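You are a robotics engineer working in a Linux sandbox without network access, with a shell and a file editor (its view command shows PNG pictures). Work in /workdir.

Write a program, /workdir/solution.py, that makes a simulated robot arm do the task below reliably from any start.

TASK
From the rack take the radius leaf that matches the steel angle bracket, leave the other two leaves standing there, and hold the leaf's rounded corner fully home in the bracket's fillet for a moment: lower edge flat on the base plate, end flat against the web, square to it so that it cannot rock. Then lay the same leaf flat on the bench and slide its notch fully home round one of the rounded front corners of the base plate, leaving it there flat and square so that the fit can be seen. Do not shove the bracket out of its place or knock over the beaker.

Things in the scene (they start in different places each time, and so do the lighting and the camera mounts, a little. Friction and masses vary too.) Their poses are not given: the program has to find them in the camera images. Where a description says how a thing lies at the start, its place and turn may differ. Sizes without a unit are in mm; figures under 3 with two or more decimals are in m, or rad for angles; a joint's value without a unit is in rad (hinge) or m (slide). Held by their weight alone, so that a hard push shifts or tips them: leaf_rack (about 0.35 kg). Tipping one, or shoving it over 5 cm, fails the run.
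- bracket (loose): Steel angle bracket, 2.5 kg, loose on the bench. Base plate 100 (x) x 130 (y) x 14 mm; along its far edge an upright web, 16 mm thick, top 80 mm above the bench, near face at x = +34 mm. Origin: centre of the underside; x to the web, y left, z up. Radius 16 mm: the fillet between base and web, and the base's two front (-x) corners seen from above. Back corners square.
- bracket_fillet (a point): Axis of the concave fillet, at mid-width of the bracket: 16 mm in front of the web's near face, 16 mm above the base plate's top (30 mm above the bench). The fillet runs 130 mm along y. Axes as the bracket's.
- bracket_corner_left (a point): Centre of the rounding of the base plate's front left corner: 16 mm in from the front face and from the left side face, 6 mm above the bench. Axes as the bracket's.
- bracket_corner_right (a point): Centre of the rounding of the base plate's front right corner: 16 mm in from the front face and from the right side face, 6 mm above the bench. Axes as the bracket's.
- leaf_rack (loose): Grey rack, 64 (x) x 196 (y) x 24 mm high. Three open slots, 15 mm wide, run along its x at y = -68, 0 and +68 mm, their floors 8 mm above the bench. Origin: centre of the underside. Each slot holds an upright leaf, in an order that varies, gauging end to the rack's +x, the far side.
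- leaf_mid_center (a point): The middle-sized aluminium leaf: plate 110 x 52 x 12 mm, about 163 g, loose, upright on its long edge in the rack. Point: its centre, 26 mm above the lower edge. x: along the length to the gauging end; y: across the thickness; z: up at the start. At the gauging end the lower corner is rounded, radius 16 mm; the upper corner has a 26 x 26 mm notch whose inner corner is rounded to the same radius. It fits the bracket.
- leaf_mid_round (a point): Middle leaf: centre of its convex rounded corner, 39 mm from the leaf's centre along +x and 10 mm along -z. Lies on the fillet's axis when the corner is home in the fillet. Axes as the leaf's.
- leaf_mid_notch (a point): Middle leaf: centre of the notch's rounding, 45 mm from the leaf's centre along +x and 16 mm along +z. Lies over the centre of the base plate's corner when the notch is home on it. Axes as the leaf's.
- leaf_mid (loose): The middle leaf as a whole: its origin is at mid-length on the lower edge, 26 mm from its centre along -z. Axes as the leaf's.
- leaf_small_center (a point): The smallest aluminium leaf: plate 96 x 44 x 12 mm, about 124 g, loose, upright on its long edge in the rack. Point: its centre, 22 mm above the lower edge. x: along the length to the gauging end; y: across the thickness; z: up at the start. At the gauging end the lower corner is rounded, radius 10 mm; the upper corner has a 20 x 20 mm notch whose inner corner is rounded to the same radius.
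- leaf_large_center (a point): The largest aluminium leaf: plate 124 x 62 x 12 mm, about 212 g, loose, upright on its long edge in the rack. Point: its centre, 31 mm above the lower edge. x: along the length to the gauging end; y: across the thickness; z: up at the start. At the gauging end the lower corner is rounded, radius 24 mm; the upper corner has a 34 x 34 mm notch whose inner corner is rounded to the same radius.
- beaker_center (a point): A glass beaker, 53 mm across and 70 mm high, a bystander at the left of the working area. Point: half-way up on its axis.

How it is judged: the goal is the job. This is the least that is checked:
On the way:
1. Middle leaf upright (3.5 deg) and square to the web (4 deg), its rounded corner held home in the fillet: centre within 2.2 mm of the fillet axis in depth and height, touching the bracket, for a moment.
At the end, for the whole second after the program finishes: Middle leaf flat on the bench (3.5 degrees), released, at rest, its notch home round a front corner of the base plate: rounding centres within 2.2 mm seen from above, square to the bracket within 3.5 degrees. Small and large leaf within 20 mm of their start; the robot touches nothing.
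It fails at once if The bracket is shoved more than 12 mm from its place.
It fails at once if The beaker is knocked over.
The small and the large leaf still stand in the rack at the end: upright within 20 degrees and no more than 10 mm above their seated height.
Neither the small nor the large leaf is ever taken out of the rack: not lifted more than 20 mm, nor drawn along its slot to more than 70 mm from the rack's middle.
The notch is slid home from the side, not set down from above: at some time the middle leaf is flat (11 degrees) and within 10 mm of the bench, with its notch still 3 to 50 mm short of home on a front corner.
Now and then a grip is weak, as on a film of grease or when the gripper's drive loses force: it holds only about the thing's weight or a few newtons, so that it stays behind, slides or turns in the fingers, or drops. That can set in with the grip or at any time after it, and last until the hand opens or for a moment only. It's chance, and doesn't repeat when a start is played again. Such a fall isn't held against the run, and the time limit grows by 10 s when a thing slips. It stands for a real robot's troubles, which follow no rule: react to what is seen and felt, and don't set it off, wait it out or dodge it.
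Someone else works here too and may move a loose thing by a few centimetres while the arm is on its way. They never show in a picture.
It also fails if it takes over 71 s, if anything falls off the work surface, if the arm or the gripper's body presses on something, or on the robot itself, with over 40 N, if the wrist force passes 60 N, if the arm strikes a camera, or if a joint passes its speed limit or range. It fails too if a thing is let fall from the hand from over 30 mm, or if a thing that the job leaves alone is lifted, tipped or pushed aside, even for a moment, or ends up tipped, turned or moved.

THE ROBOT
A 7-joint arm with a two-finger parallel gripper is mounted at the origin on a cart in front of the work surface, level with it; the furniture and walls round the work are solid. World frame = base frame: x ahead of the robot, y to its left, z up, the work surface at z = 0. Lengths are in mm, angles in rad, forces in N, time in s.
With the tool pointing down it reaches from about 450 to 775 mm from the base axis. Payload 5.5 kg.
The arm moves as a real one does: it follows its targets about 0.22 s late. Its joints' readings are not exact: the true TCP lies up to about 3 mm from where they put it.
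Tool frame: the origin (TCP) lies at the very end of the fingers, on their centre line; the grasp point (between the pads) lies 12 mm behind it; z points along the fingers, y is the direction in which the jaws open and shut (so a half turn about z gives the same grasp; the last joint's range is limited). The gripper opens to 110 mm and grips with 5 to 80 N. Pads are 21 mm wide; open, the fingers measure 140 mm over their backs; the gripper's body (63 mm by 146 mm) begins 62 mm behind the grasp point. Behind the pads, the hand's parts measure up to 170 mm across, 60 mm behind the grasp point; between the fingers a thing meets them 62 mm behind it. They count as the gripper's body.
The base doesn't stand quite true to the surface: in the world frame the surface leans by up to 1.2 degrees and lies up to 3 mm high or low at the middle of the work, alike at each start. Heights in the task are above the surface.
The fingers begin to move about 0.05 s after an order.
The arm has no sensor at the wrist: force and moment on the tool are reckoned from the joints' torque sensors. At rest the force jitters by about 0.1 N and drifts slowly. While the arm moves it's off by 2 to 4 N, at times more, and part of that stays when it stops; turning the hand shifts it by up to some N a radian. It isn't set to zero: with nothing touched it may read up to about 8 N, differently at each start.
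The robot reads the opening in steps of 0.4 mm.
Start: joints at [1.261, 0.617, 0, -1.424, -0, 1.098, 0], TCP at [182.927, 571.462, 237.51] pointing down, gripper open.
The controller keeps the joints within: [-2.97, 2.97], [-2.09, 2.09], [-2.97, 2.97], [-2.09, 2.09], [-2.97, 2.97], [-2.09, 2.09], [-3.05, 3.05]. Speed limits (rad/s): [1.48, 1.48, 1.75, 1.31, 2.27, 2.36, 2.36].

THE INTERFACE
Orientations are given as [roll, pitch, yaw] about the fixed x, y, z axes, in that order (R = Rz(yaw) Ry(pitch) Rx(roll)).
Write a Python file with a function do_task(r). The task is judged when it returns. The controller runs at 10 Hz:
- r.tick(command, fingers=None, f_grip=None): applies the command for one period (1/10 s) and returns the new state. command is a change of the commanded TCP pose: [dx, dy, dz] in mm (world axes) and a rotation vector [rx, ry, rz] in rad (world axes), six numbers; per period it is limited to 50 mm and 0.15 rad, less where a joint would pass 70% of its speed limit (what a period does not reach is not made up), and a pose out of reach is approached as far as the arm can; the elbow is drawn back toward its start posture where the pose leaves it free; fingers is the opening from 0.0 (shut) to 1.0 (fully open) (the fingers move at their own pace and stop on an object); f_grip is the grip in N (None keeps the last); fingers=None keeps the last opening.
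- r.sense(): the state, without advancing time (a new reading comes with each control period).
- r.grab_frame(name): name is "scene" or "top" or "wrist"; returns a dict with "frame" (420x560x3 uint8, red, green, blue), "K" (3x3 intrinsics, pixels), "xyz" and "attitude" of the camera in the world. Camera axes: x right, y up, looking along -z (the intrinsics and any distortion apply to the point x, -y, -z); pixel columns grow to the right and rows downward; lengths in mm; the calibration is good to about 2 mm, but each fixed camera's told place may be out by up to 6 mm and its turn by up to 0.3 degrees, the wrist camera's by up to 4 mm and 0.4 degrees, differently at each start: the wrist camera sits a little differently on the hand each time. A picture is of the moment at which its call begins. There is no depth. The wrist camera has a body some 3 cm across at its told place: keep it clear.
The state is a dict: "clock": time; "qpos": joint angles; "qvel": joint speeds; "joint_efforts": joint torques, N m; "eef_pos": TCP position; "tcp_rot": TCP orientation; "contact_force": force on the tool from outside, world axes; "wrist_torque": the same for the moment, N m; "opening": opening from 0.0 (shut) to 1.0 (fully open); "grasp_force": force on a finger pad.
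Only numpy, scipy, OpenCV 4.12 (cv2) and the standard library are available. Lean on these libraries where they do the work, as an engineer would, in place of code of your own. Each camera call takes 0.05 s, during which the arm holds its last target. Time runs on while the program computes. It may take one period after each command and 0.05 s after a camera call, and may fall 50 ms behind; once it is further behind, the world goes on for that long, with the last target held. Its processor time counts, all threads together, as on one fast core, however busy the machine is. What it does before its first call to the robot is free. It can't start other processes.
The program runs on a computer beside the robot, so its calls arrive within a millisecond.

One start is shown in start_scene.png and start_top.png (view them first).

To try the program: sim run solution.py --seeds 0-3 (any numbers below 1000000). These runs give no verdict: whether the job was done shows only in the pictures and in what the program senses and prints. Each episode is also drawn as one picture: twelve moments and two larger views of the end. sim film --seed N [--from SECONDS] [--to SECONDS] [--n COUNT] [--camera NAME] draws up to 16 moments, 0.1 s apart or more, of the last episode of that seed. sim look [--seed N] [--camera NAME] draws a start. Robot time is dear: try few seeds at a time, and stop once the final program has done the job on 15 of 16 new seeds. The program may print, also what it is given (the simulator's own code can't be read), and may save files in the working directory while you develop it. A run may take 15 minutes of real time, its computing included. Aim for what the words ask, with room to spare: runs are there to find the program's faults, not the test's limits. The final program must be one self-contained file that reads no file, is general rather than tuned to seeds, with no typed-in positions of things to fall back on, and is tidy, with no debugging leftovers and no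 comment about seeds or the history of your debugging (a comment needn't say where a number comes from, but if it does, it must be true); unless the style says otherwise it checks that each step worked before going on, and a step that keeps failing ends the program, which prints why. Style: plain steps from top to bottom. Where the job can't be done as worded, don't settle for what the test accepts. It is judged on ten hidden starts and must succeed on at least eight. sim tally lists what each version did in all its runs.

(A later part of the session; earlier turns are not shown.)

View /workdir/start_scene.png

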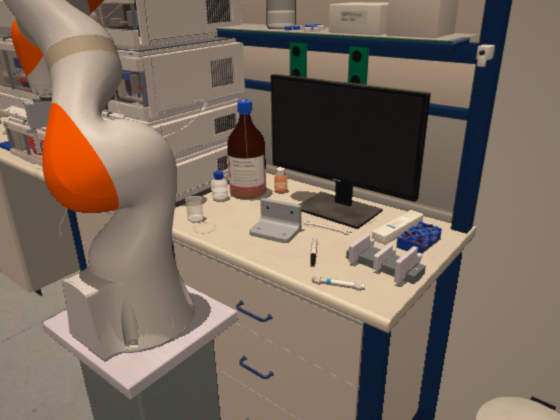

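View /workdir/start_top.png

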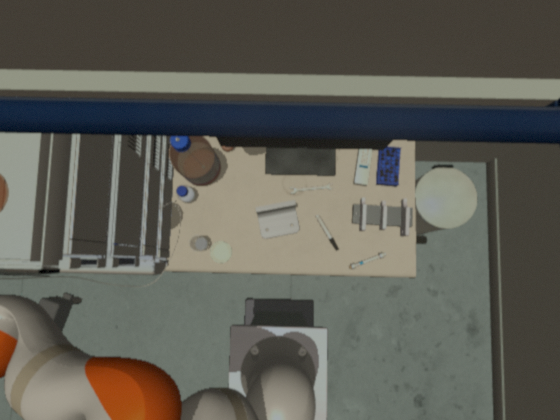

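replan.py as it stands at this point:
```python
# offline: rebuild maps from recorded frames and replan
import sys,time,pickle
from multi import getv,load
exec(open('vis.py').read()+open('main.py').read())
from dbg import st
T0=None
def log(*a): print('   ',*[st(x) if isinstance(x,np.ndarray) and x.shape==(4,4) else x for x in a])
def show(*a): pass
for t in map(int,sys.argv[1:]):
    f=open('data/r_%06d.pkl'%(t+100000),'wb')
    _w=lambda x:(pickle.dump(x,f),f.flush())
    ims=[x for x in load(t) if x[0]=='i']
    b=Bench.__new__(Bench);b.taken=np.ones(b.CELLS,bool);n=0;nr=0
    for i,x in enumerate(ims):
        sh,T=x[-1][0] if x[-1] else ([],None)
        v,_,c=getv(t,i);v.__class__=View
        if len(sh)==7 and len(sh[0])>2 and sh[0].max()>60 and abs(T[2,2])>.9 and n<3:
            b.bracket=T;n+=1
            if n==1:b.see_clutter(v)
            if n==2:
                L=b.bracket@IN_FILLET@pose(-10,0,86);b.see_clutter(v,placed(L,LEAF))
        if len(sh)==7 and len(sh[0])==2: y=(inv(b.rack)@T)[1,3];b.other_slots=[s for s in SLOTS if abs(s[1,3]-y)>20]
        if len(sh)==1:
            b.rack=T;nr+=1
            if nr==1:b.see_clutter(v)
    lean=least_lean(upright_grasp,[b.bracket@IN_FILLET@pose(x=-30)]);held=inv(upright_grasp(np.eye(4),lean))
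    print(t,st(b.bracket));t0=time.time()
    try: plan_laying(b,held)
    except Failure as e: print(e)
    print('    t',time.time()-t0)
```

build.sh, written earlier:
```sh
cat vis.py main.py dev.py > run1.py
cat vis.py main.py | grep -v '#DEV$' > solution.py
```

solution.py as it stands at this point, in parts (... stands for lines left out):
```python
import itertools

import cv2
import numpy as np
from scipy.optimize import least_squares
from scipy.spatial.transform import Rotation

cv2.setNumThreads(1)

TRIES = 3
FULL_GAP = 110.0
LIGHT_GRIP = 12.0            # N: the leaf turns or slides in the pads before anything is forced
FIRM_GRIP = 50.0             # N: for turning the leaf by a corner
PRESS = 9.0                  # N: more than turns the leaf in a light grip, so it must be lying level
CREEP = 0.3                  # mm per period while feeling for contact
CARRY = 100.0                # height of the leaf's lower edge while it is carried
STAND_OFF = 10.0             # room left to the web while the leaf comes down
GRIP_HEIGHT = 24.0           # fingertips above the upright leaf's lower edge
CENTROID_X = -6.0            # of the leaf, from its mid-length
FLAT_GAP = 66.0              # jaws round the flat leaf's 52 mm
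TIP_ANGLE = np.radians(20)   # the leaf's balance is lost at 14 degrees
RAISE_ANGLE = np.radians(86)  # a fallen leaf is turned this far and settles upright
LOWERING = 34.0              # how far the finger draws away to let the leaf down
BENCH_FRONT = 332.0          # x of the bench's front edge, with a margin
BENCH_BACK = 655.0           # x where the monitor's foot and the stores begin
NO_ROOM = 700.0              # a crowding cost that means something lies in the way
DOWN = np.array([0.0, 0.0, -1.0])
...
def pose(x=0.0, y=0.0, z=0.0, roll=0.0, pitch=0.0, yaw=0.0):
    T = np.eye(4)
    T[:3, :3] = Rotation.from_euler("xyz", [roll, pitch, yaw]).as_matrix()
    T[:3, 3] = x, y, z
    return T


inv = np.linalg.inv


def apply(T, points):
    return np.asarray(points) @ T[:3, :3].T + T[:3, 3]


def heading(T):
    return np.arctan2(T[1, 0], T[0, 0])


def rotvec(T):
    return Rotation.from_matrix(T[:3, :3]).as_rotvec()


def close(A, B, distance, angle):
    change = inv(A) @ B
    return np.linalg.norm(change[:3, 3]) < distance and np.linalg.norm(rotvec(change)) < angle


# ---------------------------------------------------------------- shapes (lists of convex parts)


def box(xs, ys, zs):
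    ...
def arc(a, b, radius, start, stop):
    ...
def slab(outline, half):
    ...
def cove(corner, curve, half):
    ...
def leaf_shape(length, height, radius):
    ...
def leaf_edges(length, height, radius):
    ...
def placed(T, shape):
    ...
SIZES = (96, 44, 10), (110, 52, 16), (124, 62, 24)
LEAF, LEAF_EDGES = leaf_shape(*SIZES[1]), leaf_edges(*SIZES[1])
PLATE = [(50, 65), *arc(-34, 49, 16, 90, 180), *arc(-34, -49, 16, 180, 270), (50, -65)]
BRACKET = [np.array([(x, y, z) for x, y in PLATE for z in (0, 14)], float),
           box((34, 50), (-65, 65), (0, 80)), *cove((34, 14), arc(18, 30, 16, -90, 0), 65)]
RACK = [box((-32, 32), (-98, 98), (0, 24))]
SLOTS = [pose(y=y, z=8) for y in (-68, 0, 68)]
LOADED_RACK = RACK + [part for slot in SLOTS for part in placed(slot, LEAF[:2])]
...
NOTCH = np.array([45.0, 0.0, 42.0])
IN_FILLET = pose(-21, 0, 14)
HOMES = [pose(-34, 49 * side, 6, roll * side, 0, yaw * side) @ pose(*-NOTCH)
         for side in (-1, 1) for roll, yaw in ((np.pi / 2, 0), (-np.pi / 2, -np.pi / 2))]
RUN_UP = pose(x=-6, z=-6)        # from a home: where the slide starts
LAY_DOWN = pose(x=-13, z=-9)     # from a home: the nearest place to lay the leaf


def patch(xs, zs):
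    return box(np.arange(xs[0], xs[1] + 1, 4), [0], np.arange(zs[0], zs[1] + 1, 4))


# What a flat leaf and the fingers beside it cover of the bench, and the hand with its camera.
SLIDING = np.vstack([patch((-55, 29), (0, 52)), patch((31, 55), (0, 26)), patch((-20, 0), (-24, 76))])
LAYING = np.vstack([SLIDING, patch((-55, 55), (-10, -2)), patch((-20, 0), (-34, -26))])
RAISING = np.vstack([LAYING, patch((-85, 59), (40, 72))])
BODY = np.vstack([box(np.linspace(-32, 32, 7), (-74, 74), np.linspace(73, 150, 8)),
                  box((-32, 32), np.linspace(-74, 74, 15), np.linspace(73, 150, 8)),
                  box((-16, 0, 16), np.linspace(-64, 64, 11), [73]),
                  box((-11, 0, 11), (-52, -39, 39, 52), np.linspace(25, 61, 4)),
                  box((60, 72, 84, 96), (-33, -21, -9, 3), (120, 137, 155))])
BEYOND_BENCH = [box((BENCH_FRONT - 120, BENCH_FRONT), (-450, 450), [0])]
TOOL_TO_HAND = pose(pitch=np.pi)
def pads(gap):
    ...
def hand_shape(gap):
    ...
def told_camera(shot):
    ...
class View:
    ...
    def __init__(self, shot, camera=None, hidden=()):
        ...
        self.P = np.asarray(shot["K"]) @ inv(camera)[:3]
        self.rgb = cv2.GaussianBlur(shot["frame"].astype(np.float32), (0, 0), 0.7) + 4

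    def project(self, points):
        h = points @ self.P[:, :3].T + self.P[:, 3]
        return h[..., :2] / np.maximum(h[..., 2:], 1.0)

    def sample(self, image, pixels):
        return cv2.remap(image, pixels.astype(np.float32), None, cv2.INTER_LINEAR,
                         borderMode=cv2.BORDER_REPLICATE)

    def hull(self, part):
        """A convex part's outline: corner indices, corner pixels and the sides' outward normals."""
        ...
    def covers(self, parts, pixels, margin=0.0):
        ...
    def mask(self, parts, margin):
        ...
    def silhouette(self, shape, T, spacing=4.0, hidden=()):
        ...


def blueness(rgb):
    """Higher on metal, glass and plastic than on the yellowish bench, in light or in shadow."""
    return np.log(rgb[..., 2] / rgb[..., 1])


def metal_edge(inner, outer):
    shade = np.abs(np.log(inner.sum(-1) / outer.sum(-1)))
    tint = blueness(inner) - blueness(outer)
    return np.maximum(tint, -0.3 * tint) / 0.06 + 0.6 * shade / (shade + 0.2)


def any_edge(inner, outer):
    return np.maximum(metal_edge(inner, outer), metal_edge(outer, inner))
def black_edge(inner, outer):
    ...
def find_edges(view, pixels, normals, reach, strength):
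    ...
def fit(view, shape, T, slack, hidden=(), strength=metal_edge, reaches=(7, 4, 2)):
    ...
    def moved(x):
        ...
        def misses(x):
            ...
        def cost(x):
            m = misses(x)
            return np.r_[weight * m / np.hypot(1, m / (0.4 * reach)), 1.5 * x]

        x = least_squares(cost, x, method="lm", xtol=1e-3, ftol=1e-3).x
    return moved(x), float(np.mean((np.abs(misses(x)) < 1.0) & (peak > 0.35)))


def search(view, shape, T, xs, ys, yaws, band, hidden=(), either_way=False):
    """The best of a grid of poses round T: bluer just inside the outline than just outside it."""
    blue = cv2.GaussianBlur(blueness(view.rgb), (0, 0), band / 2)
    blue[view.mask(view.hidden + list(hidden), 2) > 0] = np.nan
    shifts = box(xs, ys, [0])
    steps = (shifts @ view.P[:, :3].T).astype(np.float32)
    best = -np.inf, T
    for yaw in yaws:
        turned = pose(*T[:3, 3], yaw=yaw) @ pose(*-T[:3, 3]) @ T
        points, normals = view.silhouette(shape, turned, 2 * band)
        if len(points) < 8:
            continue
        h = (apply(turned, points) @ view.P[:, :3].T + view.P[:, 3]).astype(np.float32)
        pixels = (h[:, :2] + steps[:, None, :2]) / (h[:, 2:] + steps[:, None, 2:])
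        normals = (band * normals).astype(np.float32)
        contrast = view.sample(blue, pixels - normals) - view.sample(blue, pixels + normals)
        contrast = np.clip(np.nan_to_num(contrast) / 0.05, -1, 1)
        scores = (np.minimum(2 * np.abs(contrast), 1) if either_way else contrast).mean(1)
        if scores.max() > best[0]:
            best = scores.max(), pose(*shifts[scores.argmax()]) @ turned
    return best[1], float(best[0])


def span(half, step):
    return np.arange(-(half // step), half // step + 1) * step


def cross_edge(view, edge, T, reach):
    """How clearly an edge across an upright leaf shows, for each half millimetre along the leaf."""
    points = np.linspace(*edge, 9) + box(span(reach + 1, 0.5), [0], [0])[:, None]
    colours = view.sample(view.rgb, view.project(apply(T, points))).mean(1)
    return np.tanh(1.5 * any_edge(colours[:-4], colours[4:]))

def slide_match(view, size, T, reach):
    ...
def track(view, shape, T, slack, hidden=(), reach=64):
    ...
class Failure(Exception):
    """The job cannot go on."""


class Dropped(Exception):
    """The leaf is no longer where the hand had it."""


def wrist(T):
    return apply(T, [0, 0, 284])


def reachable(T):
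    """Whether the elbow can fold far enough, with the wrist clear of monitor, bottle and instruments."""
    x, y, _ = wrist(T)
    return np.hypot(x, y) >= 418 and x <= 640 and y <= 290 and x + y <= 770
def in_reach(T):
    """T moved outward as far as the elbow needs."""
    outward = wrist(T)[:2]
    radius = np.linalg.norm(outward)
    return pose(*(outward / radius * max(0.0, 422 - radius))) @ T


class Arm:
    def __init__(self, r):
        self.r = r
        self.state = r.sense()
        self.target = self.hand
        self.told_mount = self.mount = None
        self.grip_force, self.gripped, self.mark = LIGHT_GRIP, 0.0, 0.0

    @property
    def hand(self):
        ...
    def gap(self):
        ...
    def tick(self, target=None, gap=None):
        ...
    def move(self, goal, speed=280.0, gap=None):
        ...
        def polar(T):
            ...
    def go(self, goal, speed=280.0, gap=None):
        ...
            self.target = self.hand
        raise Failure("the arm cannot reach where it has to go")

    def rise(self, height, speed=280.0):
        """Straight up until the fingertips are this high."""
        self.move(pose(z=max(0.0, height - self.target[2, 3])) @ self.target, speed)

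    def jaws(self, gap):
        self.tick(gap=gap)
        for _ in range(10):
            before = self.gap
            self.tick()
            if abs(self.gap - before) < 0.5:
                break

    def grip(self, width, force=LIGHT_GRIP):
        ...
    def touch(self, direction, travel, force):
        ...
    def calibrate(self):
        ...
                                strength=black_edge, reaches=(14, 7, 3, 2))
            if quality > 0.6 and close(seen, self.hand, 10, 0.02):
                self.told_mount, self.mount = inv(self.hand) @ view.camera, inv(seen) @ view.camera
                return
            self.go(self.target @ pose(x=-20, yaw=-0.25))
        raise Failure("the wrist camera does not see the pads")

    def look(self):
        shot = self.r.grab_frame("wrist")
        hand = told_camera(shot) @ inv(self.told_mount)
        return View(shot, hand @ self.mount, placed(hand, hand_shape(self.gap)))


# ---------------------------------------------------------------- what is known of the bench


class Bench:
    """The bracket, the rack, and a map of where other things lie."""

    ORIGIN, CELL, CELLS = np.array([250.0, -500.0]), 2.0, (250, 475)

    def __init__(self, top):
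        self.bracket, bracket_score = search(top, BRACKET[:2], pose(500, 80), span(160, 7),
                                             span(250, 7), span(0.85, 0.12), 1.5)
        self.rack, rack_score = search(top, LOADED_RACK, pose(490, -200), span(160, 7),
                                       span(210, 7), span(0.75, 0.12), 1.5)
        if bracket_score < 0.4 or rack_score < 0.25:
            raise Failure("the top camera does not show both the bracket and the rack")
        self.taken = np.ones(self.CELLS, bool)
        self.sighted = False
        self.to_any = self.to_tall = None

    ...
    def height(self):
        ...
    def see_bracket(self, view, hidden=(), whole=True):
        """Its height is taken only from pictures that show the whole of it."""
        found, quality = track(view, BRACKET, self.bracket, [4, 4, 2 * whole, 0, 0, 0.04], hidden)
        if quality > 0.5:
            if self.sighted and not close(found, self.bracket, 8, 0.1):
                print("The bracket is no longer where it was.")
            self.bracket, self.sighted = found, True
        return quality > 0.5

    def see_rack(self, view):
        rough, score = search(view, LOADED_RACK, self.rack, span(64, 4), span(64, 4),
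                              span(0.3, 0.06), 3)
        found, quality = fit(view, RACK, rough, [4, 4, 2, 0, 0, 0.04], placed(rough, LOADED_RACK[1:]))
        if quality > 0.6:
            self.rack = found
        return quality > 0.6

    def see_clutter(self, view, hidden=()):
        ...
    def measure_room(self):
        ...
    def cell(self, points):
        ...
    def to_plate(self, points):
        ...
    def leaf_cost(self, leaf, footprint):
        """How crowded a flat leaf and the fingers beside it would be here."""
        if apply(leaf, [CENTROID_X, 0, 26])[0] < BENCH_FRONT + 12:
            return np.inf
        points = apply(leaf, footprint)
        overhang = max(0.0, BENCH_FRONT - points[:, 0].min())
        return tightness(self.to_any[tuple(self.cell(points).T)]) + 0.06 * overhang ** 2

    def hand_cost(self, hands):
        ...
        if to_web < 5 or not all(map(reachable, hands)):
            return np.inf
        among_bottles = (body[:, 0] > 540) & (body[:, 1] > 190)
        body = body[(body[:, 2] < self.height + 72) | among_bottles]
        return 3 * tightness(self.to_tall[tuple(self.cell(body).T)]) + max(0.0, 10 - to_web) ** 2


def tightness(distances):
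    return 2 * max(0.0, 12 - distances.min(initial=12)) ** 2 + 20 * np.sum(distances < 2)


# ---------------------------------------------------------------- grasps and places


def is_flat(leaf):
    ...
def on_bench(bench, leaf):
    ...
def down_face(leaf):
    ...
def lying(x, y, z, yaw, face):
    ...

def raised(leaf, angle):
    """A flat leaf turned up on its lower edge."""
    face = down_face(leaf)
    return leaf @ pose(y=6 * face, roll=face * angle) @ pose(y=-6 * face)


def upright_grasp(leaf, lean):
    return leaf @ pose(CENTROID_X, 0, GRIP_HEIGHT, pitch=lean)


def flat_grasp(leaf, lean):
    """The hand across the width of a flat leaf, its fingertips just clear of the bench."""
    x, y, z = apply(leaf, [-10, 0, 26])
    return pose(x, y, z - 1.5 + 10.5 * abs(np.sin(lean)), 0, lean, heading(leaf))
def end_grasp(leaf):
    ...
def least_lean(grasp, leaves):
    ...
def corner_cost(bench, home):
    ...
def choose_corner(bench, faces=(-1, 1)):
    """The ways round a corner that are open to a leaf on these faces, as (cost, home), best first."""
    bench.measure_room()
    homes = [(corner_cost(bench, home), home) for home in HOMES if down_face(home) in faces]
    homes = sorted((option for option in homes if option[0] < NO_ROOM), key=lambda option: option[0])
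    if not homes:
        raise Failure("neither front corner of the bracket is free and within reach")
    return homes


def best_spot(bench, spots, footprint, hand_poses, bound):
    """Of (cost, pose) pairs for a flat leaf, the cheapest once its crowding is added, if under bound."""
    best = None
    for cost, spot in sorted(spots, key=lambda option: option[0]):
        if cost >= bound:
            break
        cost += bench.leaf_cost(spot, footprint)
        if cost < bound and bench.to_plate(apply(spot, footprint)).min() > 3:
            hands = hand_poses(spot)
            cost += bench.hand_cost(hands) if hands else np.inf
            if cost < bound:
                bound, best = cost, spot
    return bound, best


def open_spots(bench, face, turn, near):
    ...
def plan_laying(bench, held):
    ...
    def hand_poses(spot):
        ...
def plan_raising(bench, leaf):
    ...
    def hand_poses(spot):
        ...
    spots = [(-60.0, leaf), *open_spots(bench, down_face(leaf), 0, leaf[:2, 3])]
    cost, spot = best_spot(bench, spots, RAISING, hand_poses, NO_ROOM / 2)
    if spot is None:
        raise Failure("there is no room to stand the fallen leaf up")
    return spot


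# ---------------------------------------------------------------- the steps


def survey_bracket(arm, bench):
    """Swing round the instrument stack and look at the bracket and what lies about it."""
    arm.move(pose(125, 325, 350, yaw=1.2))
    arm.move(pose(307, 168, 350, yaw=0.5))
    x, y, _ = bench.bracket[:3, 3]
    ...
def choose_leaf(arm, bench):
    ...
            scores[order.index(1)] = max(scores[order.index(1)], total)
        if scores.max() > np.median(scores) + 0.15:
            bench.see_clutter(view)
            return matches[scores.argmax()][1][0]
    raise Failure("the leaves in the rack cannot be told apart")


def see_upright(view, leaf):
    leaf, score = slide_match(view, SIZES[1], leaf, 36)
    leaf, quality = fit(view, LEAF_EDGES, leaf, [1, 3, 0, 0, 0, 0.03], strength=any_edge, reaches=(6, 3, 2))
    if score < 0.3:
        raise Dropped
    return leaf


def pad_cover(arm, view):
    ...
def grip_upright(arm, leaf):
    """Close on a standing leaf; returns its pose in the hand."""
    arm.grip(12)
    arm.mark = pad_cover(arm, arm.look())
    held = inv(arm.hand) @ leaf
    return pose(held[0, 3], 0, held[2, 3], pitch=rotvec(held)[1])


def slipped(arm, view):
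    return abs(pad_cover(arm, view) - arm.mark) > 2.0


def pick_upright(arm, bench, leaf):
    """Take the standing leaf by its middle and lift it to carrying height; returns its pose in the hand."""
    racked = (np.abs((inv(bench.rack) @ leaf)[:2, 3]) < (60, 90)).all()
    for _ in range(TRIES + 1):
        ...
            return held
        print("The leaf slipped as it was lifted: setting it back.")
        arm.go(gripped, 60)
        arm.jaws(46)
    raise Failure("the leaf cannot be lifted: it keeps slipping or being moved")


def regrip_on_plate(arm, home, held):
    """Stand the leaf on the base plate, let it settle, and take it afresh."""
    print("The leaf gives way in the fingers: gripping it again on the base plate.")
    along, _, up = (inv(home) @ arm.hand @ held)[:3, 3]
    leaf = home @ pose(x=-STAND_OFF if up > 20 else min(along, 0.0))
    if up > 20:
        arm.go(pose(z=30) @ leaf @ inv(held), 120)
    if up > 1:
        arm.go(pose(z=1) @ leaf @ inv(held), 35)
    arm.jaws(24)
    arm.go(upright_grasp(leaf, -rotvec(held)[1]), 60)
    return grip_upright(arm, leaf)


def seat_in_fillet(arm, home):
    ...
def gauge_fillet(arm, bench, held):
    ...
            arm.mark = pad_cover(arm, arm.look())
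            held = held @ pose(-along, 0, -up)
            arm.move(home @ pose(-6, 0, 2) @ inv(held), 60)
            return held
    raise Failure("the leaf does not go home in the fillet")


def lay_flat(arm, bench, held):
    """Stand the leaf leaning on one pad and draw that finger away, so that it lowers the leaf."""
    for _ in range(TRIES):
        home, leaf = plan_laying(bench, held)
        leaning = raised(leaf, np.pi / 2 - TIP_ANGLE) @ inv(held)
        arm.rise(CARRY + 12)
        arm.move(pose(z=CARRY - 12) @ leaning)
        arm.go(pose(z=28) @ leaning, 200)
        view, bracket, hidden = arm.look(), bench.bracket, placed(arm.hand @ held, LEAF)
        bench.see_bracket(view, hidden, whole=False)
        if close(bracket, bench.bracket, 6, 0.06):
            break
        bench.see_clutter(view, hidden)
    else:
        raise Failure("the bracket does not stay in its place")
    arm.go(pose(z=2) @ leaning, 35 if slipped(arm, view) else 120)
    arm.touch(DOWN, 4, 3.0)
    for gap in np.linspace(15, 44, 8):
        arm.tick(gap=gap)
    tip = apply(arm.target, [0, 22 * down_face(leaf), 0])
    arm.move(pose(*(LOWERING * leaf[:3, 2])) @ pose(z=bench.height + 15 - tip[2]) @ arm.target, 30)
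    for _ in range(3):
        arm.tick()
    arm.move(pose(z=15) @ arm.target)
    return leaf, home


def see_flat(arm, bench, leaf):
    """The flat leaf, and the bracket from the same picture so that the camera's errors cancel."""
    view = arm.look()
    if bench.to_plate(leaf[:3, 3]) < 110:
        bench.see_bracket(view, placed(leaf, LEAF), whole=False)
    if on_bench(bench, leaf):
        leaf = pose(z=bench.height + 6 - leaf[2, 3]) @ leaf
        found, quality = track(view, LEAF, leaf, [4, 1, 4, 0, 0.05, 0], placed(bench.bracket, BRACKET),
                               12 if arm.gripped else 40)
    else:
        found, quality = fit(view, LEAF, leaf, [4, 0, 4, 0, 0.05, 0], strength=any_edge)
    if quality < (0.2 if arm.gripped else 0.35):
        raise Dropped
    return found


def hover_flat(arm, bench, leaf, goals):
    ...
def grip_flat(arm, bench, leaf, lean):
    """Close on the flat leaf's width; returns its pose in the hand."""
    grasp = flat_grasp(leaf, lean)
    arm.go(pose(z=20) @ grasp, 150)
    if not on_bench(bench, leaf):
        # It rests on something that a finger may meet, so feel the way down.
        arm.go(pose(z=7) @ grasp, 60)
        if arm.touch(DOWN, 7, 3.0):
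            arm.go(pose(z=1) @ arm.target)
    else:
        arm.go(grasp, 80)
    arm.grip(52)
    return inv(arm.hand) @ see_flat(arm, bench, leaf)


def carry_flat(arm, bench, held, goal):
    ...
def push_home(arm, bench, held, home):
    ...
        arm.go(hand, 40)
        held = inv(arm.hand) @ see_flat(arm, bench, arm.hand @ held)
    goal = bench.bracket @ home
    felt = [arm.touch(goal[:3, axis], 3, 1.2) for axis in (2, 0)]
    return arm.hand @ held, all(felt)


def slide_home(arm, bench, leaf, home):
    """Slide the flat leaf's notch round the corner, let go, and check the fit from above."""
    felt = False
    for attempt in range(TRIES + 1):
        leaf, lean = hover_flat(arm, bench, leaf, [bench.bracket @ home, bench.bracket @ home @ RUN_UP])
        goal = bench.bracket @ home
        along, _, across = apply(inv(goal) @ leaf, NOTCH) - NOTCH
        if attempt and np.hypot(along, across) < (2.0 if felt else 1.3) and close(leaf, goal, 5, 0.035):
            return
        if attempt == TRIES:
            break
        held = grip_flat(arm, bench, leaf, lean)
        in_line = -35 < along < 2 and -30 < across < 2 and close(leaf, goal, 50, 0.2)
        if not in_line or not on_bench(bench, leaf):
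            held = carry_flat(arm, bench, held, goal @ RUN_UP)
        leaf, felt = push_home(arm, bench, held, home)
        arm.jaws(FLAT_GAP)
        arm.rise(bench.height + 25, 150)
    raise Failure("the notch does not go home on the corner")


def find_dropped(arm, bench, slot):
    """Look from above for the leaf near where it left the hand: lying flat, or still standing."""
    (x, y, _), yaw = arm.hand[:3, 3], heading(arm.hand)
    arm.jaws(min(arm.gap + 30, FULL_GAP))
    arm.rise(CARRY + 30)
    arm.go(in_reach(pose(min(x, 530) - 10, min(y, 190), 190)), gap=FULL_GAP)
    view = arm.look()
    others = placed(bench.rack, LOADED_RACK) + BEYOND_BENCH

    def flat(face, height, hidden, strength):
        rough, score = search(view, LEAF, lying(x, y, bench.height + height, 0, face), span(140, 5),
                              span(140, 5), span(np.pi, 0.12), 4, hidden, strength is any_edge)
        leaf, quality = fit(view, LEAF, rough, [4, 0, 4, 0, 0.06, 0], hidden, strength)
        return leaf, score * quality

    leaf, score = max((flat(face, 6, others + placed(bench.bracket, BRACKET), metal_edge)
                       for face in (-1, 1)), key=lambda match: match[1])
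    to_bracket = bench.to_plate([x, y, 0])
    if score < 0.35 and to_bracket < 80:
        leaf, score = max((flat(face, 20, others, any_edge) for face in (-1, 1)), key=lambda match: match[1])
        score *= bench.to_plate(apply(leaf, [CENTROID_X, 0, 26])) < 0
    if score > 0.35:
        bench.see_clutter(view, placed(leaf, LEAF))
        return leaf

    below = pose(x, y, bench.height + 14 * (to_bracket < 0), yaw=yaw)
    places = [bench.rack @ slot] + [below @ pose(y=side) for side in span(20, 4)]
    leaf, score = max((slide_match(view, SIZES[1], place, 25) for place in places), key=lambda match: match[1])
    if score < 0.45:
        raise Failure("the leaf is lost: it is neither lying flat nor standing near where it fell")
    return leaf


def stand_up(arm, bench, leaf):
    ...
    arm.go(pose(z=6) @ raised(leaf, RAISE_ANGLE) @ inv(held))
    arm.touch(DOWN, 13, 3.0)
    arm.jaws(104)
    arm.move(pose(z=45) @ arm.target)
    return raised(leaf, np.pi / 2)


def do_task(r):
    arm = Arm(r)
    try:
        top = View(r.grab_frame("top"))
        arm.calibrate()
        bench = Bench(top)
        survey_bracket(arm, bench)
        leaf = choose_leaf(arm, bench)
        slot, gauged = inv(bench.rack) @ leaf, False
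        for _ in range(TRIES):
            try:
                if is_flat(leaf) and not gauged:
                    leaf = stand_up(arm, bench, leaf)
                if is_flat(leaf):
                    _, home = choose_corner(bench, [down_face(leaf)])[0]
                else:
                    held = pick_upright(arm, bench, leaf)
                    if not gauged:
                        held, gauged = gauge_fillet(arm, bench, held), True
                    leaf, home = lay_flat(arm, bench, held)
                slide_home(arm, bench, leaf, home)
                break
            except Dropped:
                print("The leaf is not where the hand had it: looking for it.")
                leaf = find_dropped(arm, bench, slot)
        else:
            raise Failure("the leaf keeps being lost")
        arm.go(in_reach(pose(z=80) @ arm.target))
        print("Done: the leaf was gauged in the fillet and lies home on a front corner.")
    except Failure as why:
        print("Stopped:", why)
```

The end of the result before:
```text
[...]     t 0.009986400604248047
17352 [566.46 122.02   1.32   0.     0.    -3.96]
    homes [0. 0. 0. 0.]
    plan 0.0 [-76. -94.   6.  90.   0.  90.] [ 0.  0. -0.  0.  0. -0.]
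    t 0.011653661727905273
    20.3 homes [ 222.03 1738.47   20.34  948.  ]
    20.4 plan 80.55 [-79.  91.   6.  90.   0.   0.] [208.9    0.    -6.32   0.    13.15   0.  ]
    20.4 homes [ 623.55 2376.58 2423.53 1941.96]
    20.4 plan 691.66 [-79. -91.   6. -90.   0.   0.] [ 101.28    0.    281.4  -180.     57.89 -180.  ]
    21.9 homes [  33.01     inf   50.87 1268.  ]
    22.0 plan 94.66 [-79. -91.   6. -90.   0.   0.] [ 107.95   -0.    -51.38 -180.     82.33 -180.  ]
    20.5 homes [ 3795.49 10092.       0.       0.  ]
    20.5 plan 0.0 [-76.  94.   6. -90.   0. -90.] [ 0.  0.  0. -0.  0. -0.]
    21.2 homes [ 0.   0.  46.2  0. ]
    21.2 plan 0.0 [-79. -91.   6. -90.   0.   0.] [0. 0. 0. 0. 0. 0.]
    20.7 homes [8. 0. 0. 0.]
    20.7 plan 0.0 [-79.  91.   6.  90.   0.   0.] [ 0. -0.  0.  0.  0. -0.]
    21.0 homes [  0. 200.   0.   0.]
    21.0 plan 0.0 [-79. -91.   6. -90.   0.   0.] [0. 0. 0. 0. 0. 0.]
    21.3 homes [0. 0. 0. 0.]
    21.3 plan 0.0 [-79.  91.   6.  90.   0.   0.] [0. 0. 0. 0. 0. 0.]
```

```bash
cd /workdir && python3 - <<'E'
s=open('main.py').read()
def rep(a,b):
    global s
    assert s.count(a)==1,(s.count(a),a)
    s=s.replace(a,b)
rep('''        if apply(leaf, [CENTROID_X, 0, 26])[0] < BENCH_FRONT + 12:
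            return np.inf
        points = apply(leaf, footprint)
''','''        points = apply(leaf, footprint)
        on_rack = (np.abs(apply(inv(self.rack), points)[:, :2]) < (32, 98)).all(1).any()
        if on_rack or apply(leaf, [CENTROID_X, 0, 26])[0] < BENCH_FRONT + 12:
            return np.inf
''')
rep('''def wrist(T):
''','''def wrist(T):
    """The centre of the arm's wrist for this pose of the hand."""
''')
rep('''class Arm:
''','''class Arm:
    """The robot, commanded by poses of the hand."""

''')
rep('''        self.grip_force, self.gripped, self.mark = LIGHT_GRIP, 0.0, 0.0
''','''        self.grip_force = LIGHT_GRIP
        self.gripped = 0.0      # the width being held, if any
        self.mark = 0.0         # how far up the pad the upright leaf reached when it was gripped
''')
rep('''    def __init__(self, top):
''','''    def __init__(self, top):
        """Search the top camera's picture of the working area for the bracket and the rack."""
''')
rep('''        """Its height is taken only from pictures that show the whole of it."""''','''        """Update its pose; True if it was seen. Only a picture of the whole of it gives its height."""''')
rep('''    def see_rack(self, view):
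''','''    def see_rack(self, view):
        """Update its pose; True if it was seen."""
''')
rep('''    def look(self):
''','''    def look(self):
        """A wrist picture with the camera's corrected pose and the hand masked out."""
''')
rep('''    def jaws(self, gap):
''','''    def jaws(self, gap):
        """Open or close the fingers and wait until they stop."""
''')
rep('''def tightness(distances):
''','''def tightness(distances):
    """A cost that starts 12 mm from an obstacle and grows with the area that overlaps it."""
''')
rep('''def see_upright(view, leaf):
''','''def see_upright(view, leaf):
    """The standing leaf's pose from just above it."""
''')
rep('''def upright_grasp(leaf, lean):
''','''def upright_grasp(leaf, lean):
    """The hand across the thickness of a standing leaf, at its centre of weight."""
''')
rep('''def slipped(arm, view):
''','''def slipped(arm, view):
    """Whether the upright leaf has slid in the pads since it was gripped."""
''')
rep('''def slide_home(''','''def slide_home(''')
rep('''# ---------------------------------------------------------------- the steps
''','''# ---------------------------------------------------------------- step 1: find and take the leaf
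''')
rep('''def regrip_on_plate(''','''# ---------------------------------------------------------------- step 2: gauge the fillet


def regrip_on_plate(''')
rep('''def lay_flat(''','''# ---------------------------------------------------------------- step 3: lay the leaf flat


def lay_flat(''')
rep('''def see_flat(''','''# ---------------------------------------------------------------- step 4: gauge a front corner


def see_flat(''')
rep('''def find_dropped(''','''# ---------------------------------------------------------------- if the leaf is dropped


def find_dropped(''')
rep('''def do_task(r):
''','''# ---------------------------------------------------------------- the job


def do_task(r):
''')
rep('''    if not on_bench(bench, leaf):
        # It rests on something that a finger may meet, so feel the way down.
        arm.go(pose(z=7) @ grasp, 60)
        if arm.touch(DOWN, 7, 3.0):
            arm.go(pose(z=1) @ arm.target)
    else:
        arm.go(grasp, 80)
''','''    if on_bench(bench, leaf):
        arm.go(grasp, 80)
    else:
        # It rests on something that a finger may meet, so feel the way down.
        arm.go(pose(z=7) @ grasp, 60)
        if arm.touch(DOWN, 7, 3.0):
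            arm.go(pose(z=1) @ arm.target)
''')
open('main.py','w').write(s)

s=open('vis.py').read()
s='''"""Gauge a steel bracket's fillet and one of its front corners with the matching radius leaf.

1. Find the bracket and the rack, tell the three leaves apart, and take the middle-sized one.
2. Press it level on the base plate, slide it up to the web by touch, and hold it there.
3. Lower it flat on a free patch of the bench.
4. Grip it across its width, slide its notch round a front corner, let go, and check the fit.

Poses come from fitting the things' known outlines to the pictures; the last millimetres are felt.
Lengths are in mm, angles in rad, forces in N.
"""
'''+s
rep('# N: more than turns the leaf in a light grip, so it must be lying level','# N: enough to turn the leaf in a light grip until its edge lies flat')
rep('''def close(A, B, distance, angle):
''','''def close(A, B, distance, angle):
    """Whether two poses differ by less than this distance and this angle."""
''')
rep('''def metal_edge(inner, outer):
''','''def metal_edge(inner, outer):
    """How strongly two colours suggest metal inside an edge and the bench outside it."""
''')
rep('''def patch(xs, zs):
''','''def patch(xs, zs):
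    """A grid of points over a rectangle in the leaf's plane."""
''')
sp='''def span(half, step):
    return np.arange(-(half // step), half // step + 1) * step


'''
rep(sp,'')
rep('def search(view',sp.replace('step):\n','step):\n    """Evenly spaced values either side of zero."""\n',1)+'def search(view')
open('vis.py','w').write(s)
E
sh build.sh; python3 -m pyflakes solution.py; python3 -c "
import ast,re
src=open('solution.py').read();t=ast.parse(src)
names=[n.id for n in ast.walk(t) if isinstance(n,ast.Name) and isinstance(n.ctx,ast.Load)]+[n.attr for n in ast.walk(t) if isinstance(n,ast.Attribute) and isinstance(n.ctx,ast.Load)]
for n in ast.walk(t):
    if isinstance(n,(ast.FunctionDef,ast.ClassDef)) and n.name not in names: print('unused def',n.name)
    if isinstance(n,ast.Name) and isinstance(n.ctx,ast.Store) and n.id not in names and n.id!='_': print('unused',n.id,n.lineno)
    if isinstance(n,ast.FunctionDef):
        L={m.id for m in ast.walk(n) if isinstance(m,ast.Name) and isinstance(m.ctx,ast.Load)}
        for m in ast.walk(n):
            if isinstance(m,ast.Name) and isinstance(m.ctx,ast.Store) and m.id not in L and m.id!='_': print('local',n.name,m.id)
        for a in n.args.args:
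            if a.arg not in L: print('arg',n.name,a.arg)
import builtins
S={n.id for n in ast.walk(t) if isinstance(n,ast.Name) and isinstance(n.ctx,ast.Store)}|{n.name for n in ast.walk(t) if isinstance(n,(ast.FunctionDef,ast.ClassDef))}|{n.arg for n in ast.walk(t) if isinstance(n,ast.arg)}|set(dir(builtins))
print({n.id for n in ast.walk(t) if isinstance(n,ast.Name)}-S)
print([(i+1,len(l)) for i,l in enumerate(src.splitlines()) if len(l)>110])
"; grep -nE "DEV|log\(|show\(|TEST|dbg|seed" solution.py
python3 replan.py 8141 52914 36130 36758 | grep -E "homes|plan"
cat run1.py test1.py > run2.py; sim run run2.py --seeds 8 > o2.txt; cat o2.txt | cut -c1-170
```

```text
unused def do_task
unused def __init__
arg sample self
unused def __init__
unused def __init__
{'np', 'itertools', 'why', 'cv2', 'Rotation', 'least_squares'}
[(1059, 111)]
228:    return np.log(rgb[..., 2] / rgb[..., 1])
233:    shade = np.abs(np.log(inner.sum(-1) / outer.sum(-1)))
243:    return 3 * np.log(outer.sum(-1) / inner.sum(-1))
    homes [ 221.94 1678.47   20.39  948.  ]
    plan 80.59801782135446 [-79.  91.   6.  90.   0.   0.] [208.93   0.    -6.14   0.    13.12   0.  ]
    homes [ 115.71     inf 2363.42 1921.96]
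    plan 183.8089410701839 [-79. -91.   6. -90.   0.   0.] [ 101.05    0.    281.35 -180.     57.94 -180.  ]
    homes [  32.9      inf   50.72 1268.  ]
    plan 89.71739225378158 [-79. -91.   6. -90.   0.   0.] [154.71  -0.   -53.76  -0.    50.21  -0.  ]
    homes [inf inf  0.  0.]
    plan 1.2924697071141057e-26 [-76.  94.   6. -90.   0. -90.] [ 0.  0.  0. -0.  0. -0.]
seed 8: ran (80.16 s, 1.31 s of it while the program computed)
  peaks (forces smoothed over 0.04 s; joint_speed as a share of its limit): {'wrist_N': 24.1, 'joint_speed': 0.7}
  printed:
    tag 006553
    0.1 cal [-0.64  1.57  1.88 -0.04  0.   -0.01] 0.84
    0.3 top [416.   234.     0.     0.     0.    41.25] 1.0 [ 504.   -207.      0.      0.      0.      6.88] 0.86
    4.2 track 7 [416.87 240.29  -1.24   0.     0.    38.72] 0.81
    6.5 rack [ 502.18 -202.9    -0.45    0.      0.      6.37] 0.77
    6.5 sizes [0.26 0.34 0.74 0.53 0.73 0.51 0.89 0.34 0.37] [1.74 2.37 1.61]
    7.8 rack [ 502.29 -203.3     0.51    0.      0.      6.22] 0.86
    7.8 upright [ 501.09 -203.19    7.55    0.      0.      6.65] 0.66
    9.2 grip 11.91
    9.9 cover -0.03 11.99
    11.1 cover -0.16 11.99
    11.1 homes [3.49 0.    inf  inf]
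    11.1 plan 0.0 [-76. -94.   6.  90.   0.  90.] [ 0.  0.  0.  0.  0. -0.]
    14.4 track 7 [418.32 238.42  -1.24   0.     0.    38.81] 0.96
    14.4 cover -0.06 11.99
    16.6   touch [ 0.  0. -1.] 2.64 [-0.25 -0.38 -0.3  -0.19  2.69  7.21  6.53]
    19.2 TEST START
    23.2 fallen? -1 6 [414.99 103.56   4.76  90.     0.   128.54] 0.95 0.93
    23.6 fallen? 1 6 [414.92 103.65   4.76 -90.     0.   -52.17] 0.74 0.67
    23.7 raise at [539.04  45.98   4.76  90.     0.     2.12]
    26.3 track 7 [418.99 238.54  -1.24   0.     0.    38.83] 0.84
    26.3 track 7 [416.74 101.52   4.8   90.     0.   128.51] 0.86
    28.3 grip 51.75
    28.4 track 7 [419.13 238.33  -1.24   0.     0.    38.74] 0.86
    28.4 track 7 [416.42 101.35   5.14  90.     0.   128.32] 0.81
    34.2   touch [ 0.  0. -1.] 1.96 [ 0.14  0.4   2.42  3.43 13.04 13.63  8.79]
    34.6 track 7 [539.31  46.43   4.85  90.     0.     2.33] 0.75
    37.5 resync [528.05   3.43  42.35  -0.   -45.    92.33] [526.68   4.82  39.99   3.32 -41.66  85.1 ]
    40.6   touch [ 0.  0. -1.] 2.95 [-0.12 -0.21 -0.15 -0.09  3.12  7.45  5.79]
    41.0 grip 83.02
    46.5   touch [ 0.  0. -1.] 4.27 [ 0.44  0.54  0.51  0.48  5.19 10.06  7.88]
    49.3 upright [540.07  49.44  -1.15   0.     0.     2.72] 0.67
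    50.7 grip 11.91
    51.4 cover -0.08 11.99
    52.7 cover 0.03 11.99
    54.4 track 7 [417.58 237.95  -1.19   0.     0.    38.79] 1.0
    54.4 cover -0.03 11.99
    55.9 track 7 [418.03 237.75  -0.91   0.     0.    38.73] 0.93
    55.9 cover 0.03 11.99
    58.2   touch [ 0.  0. -1.] 4.19 [-0.68 -0.65 -0.48 -1.08 15.09 25.35 16.15]
    60.0   touch [0.78 0.63 0.  ] 3.23 [-0.88 -0.89 -0.59  1.4   3.92  5.95  3.23]
    60.5   touch [ 0.  0. -1.] 0.26 [ 0.   -0.38  0.32  8.73 21.76 15.84]
    60.5 FILLET True -0.33 -2.04
    61.3 hold [-3.85 -0.77  8.29]
    61.4 track 7 [417.73 237.54  -0.91   0.     0.    38.68] 0.93
    61.7 homes [3.49 0.    inf  inf]
    61.7 plan 0.0 [-76. -94.   6.  90.   0.  90.] [-0.  0.  0.  0.  0.  0.]
    65.0 track 7 [418.35 238.57  -0.91   0.     0.    38.77] 1.0
    65.0 cover 0.18 12.0
    66.8   touch [ 0.  0. -1.] 1.37 [ 0.25  0.11  0.23  0.35  4.41 10.27  8.05]
    70.8 track 7 [418.98 238.89  -0.91   0.     0.    38.81] 0.84
    70.8 track 7 [417.48  98.98   4.9   90.     0.   128.52] 0.88
    70.8 CORNER -14.29 -12.62 -0.29
    72.8 grip 51.75
    72.8 track 7 [419.11 238.58  -0.91   0.     0.    38.72] 0.86
    72.8 track 7 [417.49  98.57   5.23  90.     0.   128.54] 0.84
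    73.9 track 7 [418.78 238.5   -0.91   0.     0.    39.38] 0.78
    73.9 track 7 [417.66 112.19   5.26  90.01  -0.02 128.75] 0.84
    74.4 track 7 [418.83 238.48  -0.91   0.     0.    39.46] 0.87
    74.4 track 7 [419.17 114.86   5.26  90.01  -0.02 129.26] 0.93
    75.3   touch [0.77 0.64 0.  ] 1.47 [ 0.07 -0.04 -0.2   0.16  2.98  4.78  3.26]
    76.3   touch [-0.64  0.77  0.  ] 1.69 [-0.62 -0.56 -0.73 -0.71  2.06  4.78  2.84]
    77.8 track 7 [419.27 238.62  -0.91   0.     0.    39.68] 0.83
    77.8 track 7 [419.39 116.81   4.99  90.02  -0.   129.25] 0.96
    77.8 CORNER -0.13 -1.35 -0.43
    Done: the leaf was gauged in the fillet and lies home on a front corner.
seed 8 drawn, picture: /workdir/pics/film_42_8.png
1 run
```

```bash
cd /workdir && python3 - <<'E'
s=open('main.py').read()
def rep(a,b):
    global s
    assert s.count(a)==1,(s.count(a),a)
    s=s.replace(a,b)
rep('''    leaf, score = max((slide_match(view, SIZES[1], place, 25) for place in places), key=lambda match: match[1])
''','''    leaf, score = max((slide_match(view, SIZES[1], place, 25) for place in places), key=second)
''')
s=s.replace('key=lambda match: match[1]','key=second').replace('key=lambda option: option[0]','key=first')
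rep('''        if attempt and np.hypot(along, across) < (2.0 if felt else 1.3) and close(leaf, goal, 5, 0.035):
            return
''','''        miss = np.hypot(along, across)
        if attempt and miss < (2.0 if felt else 1.3) and close(leaf, goal, 5, 0.035):
            return miss
''')
rep('''let go, and check the fit from above."""''','''let go, and check the fit from above.

    Returns how far apart the camera sees the centres of the two roundings."""''')
rep("                slide_home(arm, bench, leaf, home)\n","                miss = slide_home(arm, bench, leaf, home)\n")
rep('print("Done: the leaf was gauged in the fillet and lies home on a front corner.")','print(f"Done: the fillet is gauged and the notch is home on a front corner, to {miss:.1f} mm.")')
open('main.py','w').write(s)
s=open('vis.py').read()
rep("import itertools\n","import itertools\nfrom operator import itemgetter\n")
rep("cv2.setNumThreads(1)\n","cv2.setNumThreads(1)\ninv = np.linalg.inv\nfirst, second = itemgetter(0), itemgetter(1)\n")
rep("    return T\n\n\ninv = np.linalg.inv\n","    return T\n")
rep("    def sample(self, image, pixels):","    @staticmethod\n    def sample(image, pixels):")
open('vis.py','w').write(s)
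E
sh build.sh; grep -nE "\b(first|second)\b" solution.py; sed -n 1,45p solution.py; md5sum solution.py; sim run solution.py --seeds 200-203
```

```text
21:first, second = itemgetter(0), itemgetter(1)
670:    """The ways round a corner that are open to a leaf on these faces, as (cost, home), best first."""
673:    homes = sorted((option for option in homes if option[0] < NO_ROOM), key=first)
682:    for cost, spot in sorted(spots, key=first):
1052:                       for face in (-1, 1)), key=second)
1055:        leaf, score = max((flat(face, 20, others, any_edge) for face in (-1, 1)), key=second)
1063:    leaf, score = max((slide_match(view, SIZES[1], place, 25) for place in places), key=second)
"""Gauge a steel bracket's fillet and one of its front corners with the matching radius leaf.

1. Find the bracket and the rack, tell the three leaves apart, and take the middle-sized one.
2. Press it level on the base plate, slide it up to the web by touch, and hold it there.
3. Lower it flat on a free patch of the bench.
4. Grip it across its width, slide its notch round a front corner, let go, and check the fit.

Poses come from fitting the things' known outlines to the pictures; the last millimetres are felt.
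Lengths are in mm, angles in rad, forces in N.
"""
import itertools
from operator import itemgetter

import cv2
import numpy as np
from scipy.optimize import least_squares
from scipy.spatial.transform import Rotation

cv2.setNumThreads(1)
inv = np.linalg.inv
first, second = itemgetter(0), itemgetter(1)

TRIES = 3
FULL_GAP = 110.0
LIGHT_GRIP = 12.0            # N: the leaf turns or slides in the pads before anything is forced
FIRM_GRIP = 50.0             # N: for turning the leaf by a corner
PRESS = 9.0                  # N: enough to turn the leaf in a light grip until its edge lies flat
CREEP = 0.3                  # mm per period while feeling for contact
CARRY = 100.0                # height of the leaf's lower edge while it is carried
STAND_OFF = 10.0             # room left to the web while the leaf comes down
GRIP_HEIGHT = 24.0           # fingertips above the upright leaf's lower edge
CENTROID_X = -6.0            # of the leaf, from its mid-length
FLAT_GAP = 66.0              # jaws round the flat leaf's 52 mm
TIP_ANGLE = np.radians(20)   # the leaf's balance is lost at 14 degrees
RAISE_ANGLE = np.radians(86)  # a fallen leaf is turned this far and settles upright
LOWERING = 34.0              # how far the finger draws away to let the leaf down
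BENCH_FRONT = 332.0          # x of the bench's front edge, with a margin
BENCH_BACK = 655.0           # x where the monitor's foot and the stores begin
NO_ROOM = 700.0              # a crowding cost that means something lies in the way
DOWN = np.array([0.0, 0.0, -1.0])

# ---------------------------------------------------------------- poses (4x4, mm)


def pose(x=0.0, y=0.0, z=0.0, roll=0.0, pitch=0.0, yaw=0.0):
38f5d19692ae9701c91e65142d033a98  solution.py
seed 200: ran (42.94 s, 0.44 s of it while the program computed)
  peaks (forces smoothed over 0.04 s; joint_speed as a share of its limit): {'wrist_N': 21.56, 'joint_speed': 0.59}
  printed:
    The leaf gives way in the fingers: gripping it again on the base plate.
    The leaf gives way in the fingers: gripping it again on the base plate.
    Done: the fillet is gauged and the notch is home on a front corner, to 0.6 mm.
seed 201: ran (43.91 s, 0.26 s of it while the program computed)
  peaks (forces smoothed over 0.04 s; joint_speed as a share of its limit): {'wrist_N': 24.38, 'joint_speed': 0.5}
  printed:
    Done: the fillet is gauged and the notch is home on a front corner, to 1.2 mm.
seed 202: ran (44.73 s, 0.28 s of it while the program computed)
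  peaks (forces smoothed over 0.04 s; joint_speed as a share of its limit): {'wrist_N': 23.62, 'joint_speed': 0.49}
  printed:
    Done: the fillet is gauged and the notch is home on a front corner, to 1.2 mm.
seed 203: ran (39.28 s, 0.33 s of it while the program computed)
  peaks (forces smoothed over 0.04 s; joint_speed as a share of its limit): {'wrist_N': 22.4, 'joint_speed': 0.51}
  printed:
    Done: the fillet is gauged and the notch is home on a front corner, to 0.7 mm.
seed 200 drawn, picture: /workdir/pics/film_46_200.png
seed 201 drawn, picture: /workdir/pics/film_46_201.png
seed 202 drawn, picture: /workdir/pics/film_46_202.png
seed 203 drawn, picture: /workdir/pics/film_46_203.png
4 run
```

View /workdir/pics/film_46_200.png

```bash
cd /workdir && sim film --seed 200 --from 11 --to 26 --n 16 --camera wrist
```

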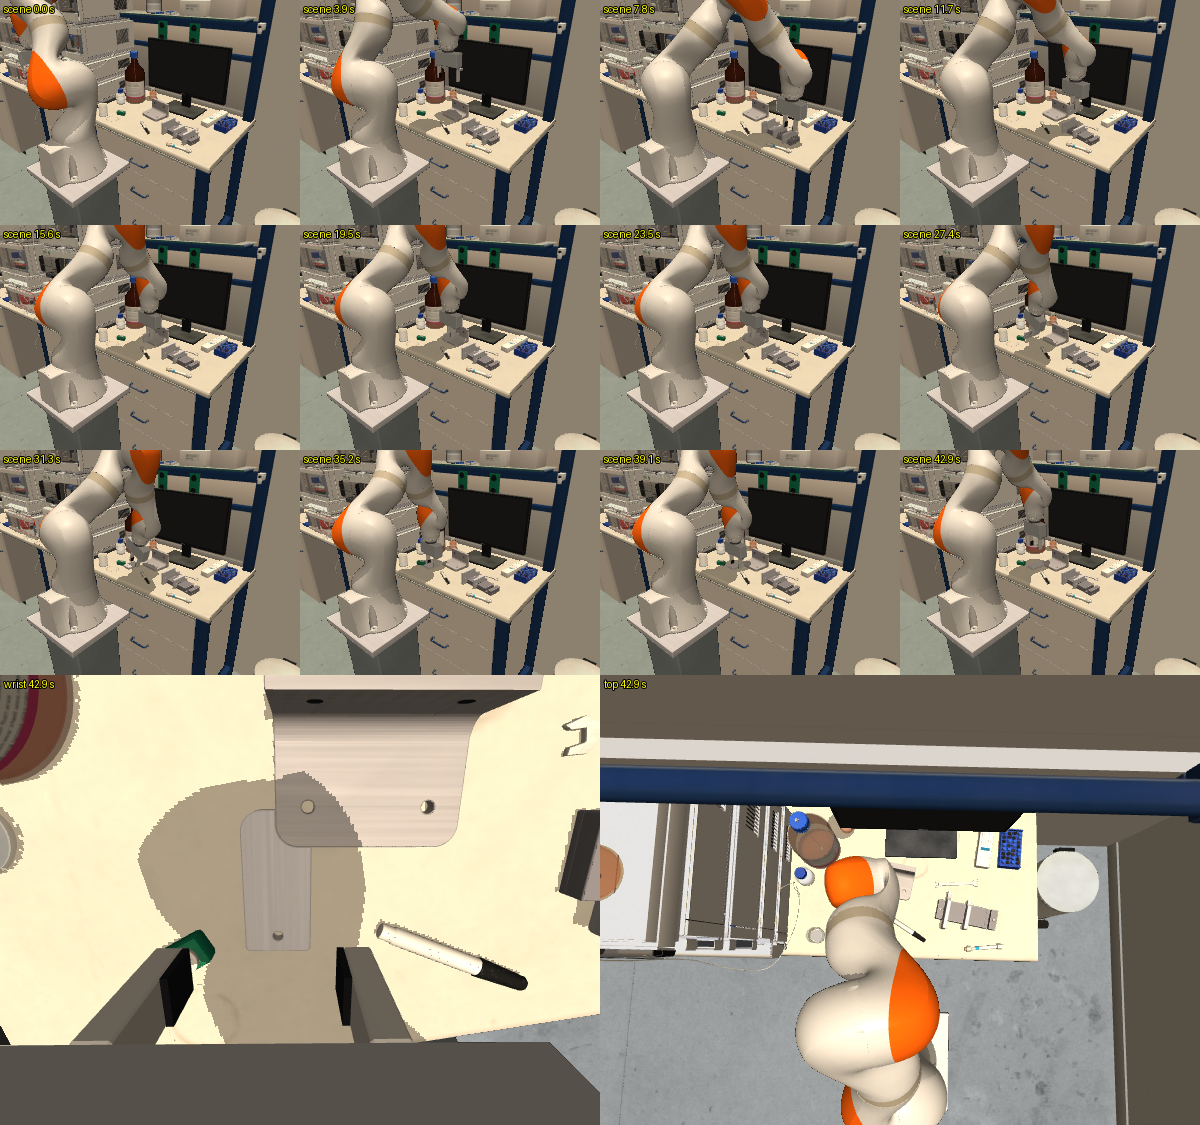

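```text
picture: /workdir/pics/part_8_200.png
```

View /workdir/pics/part_8_200.png

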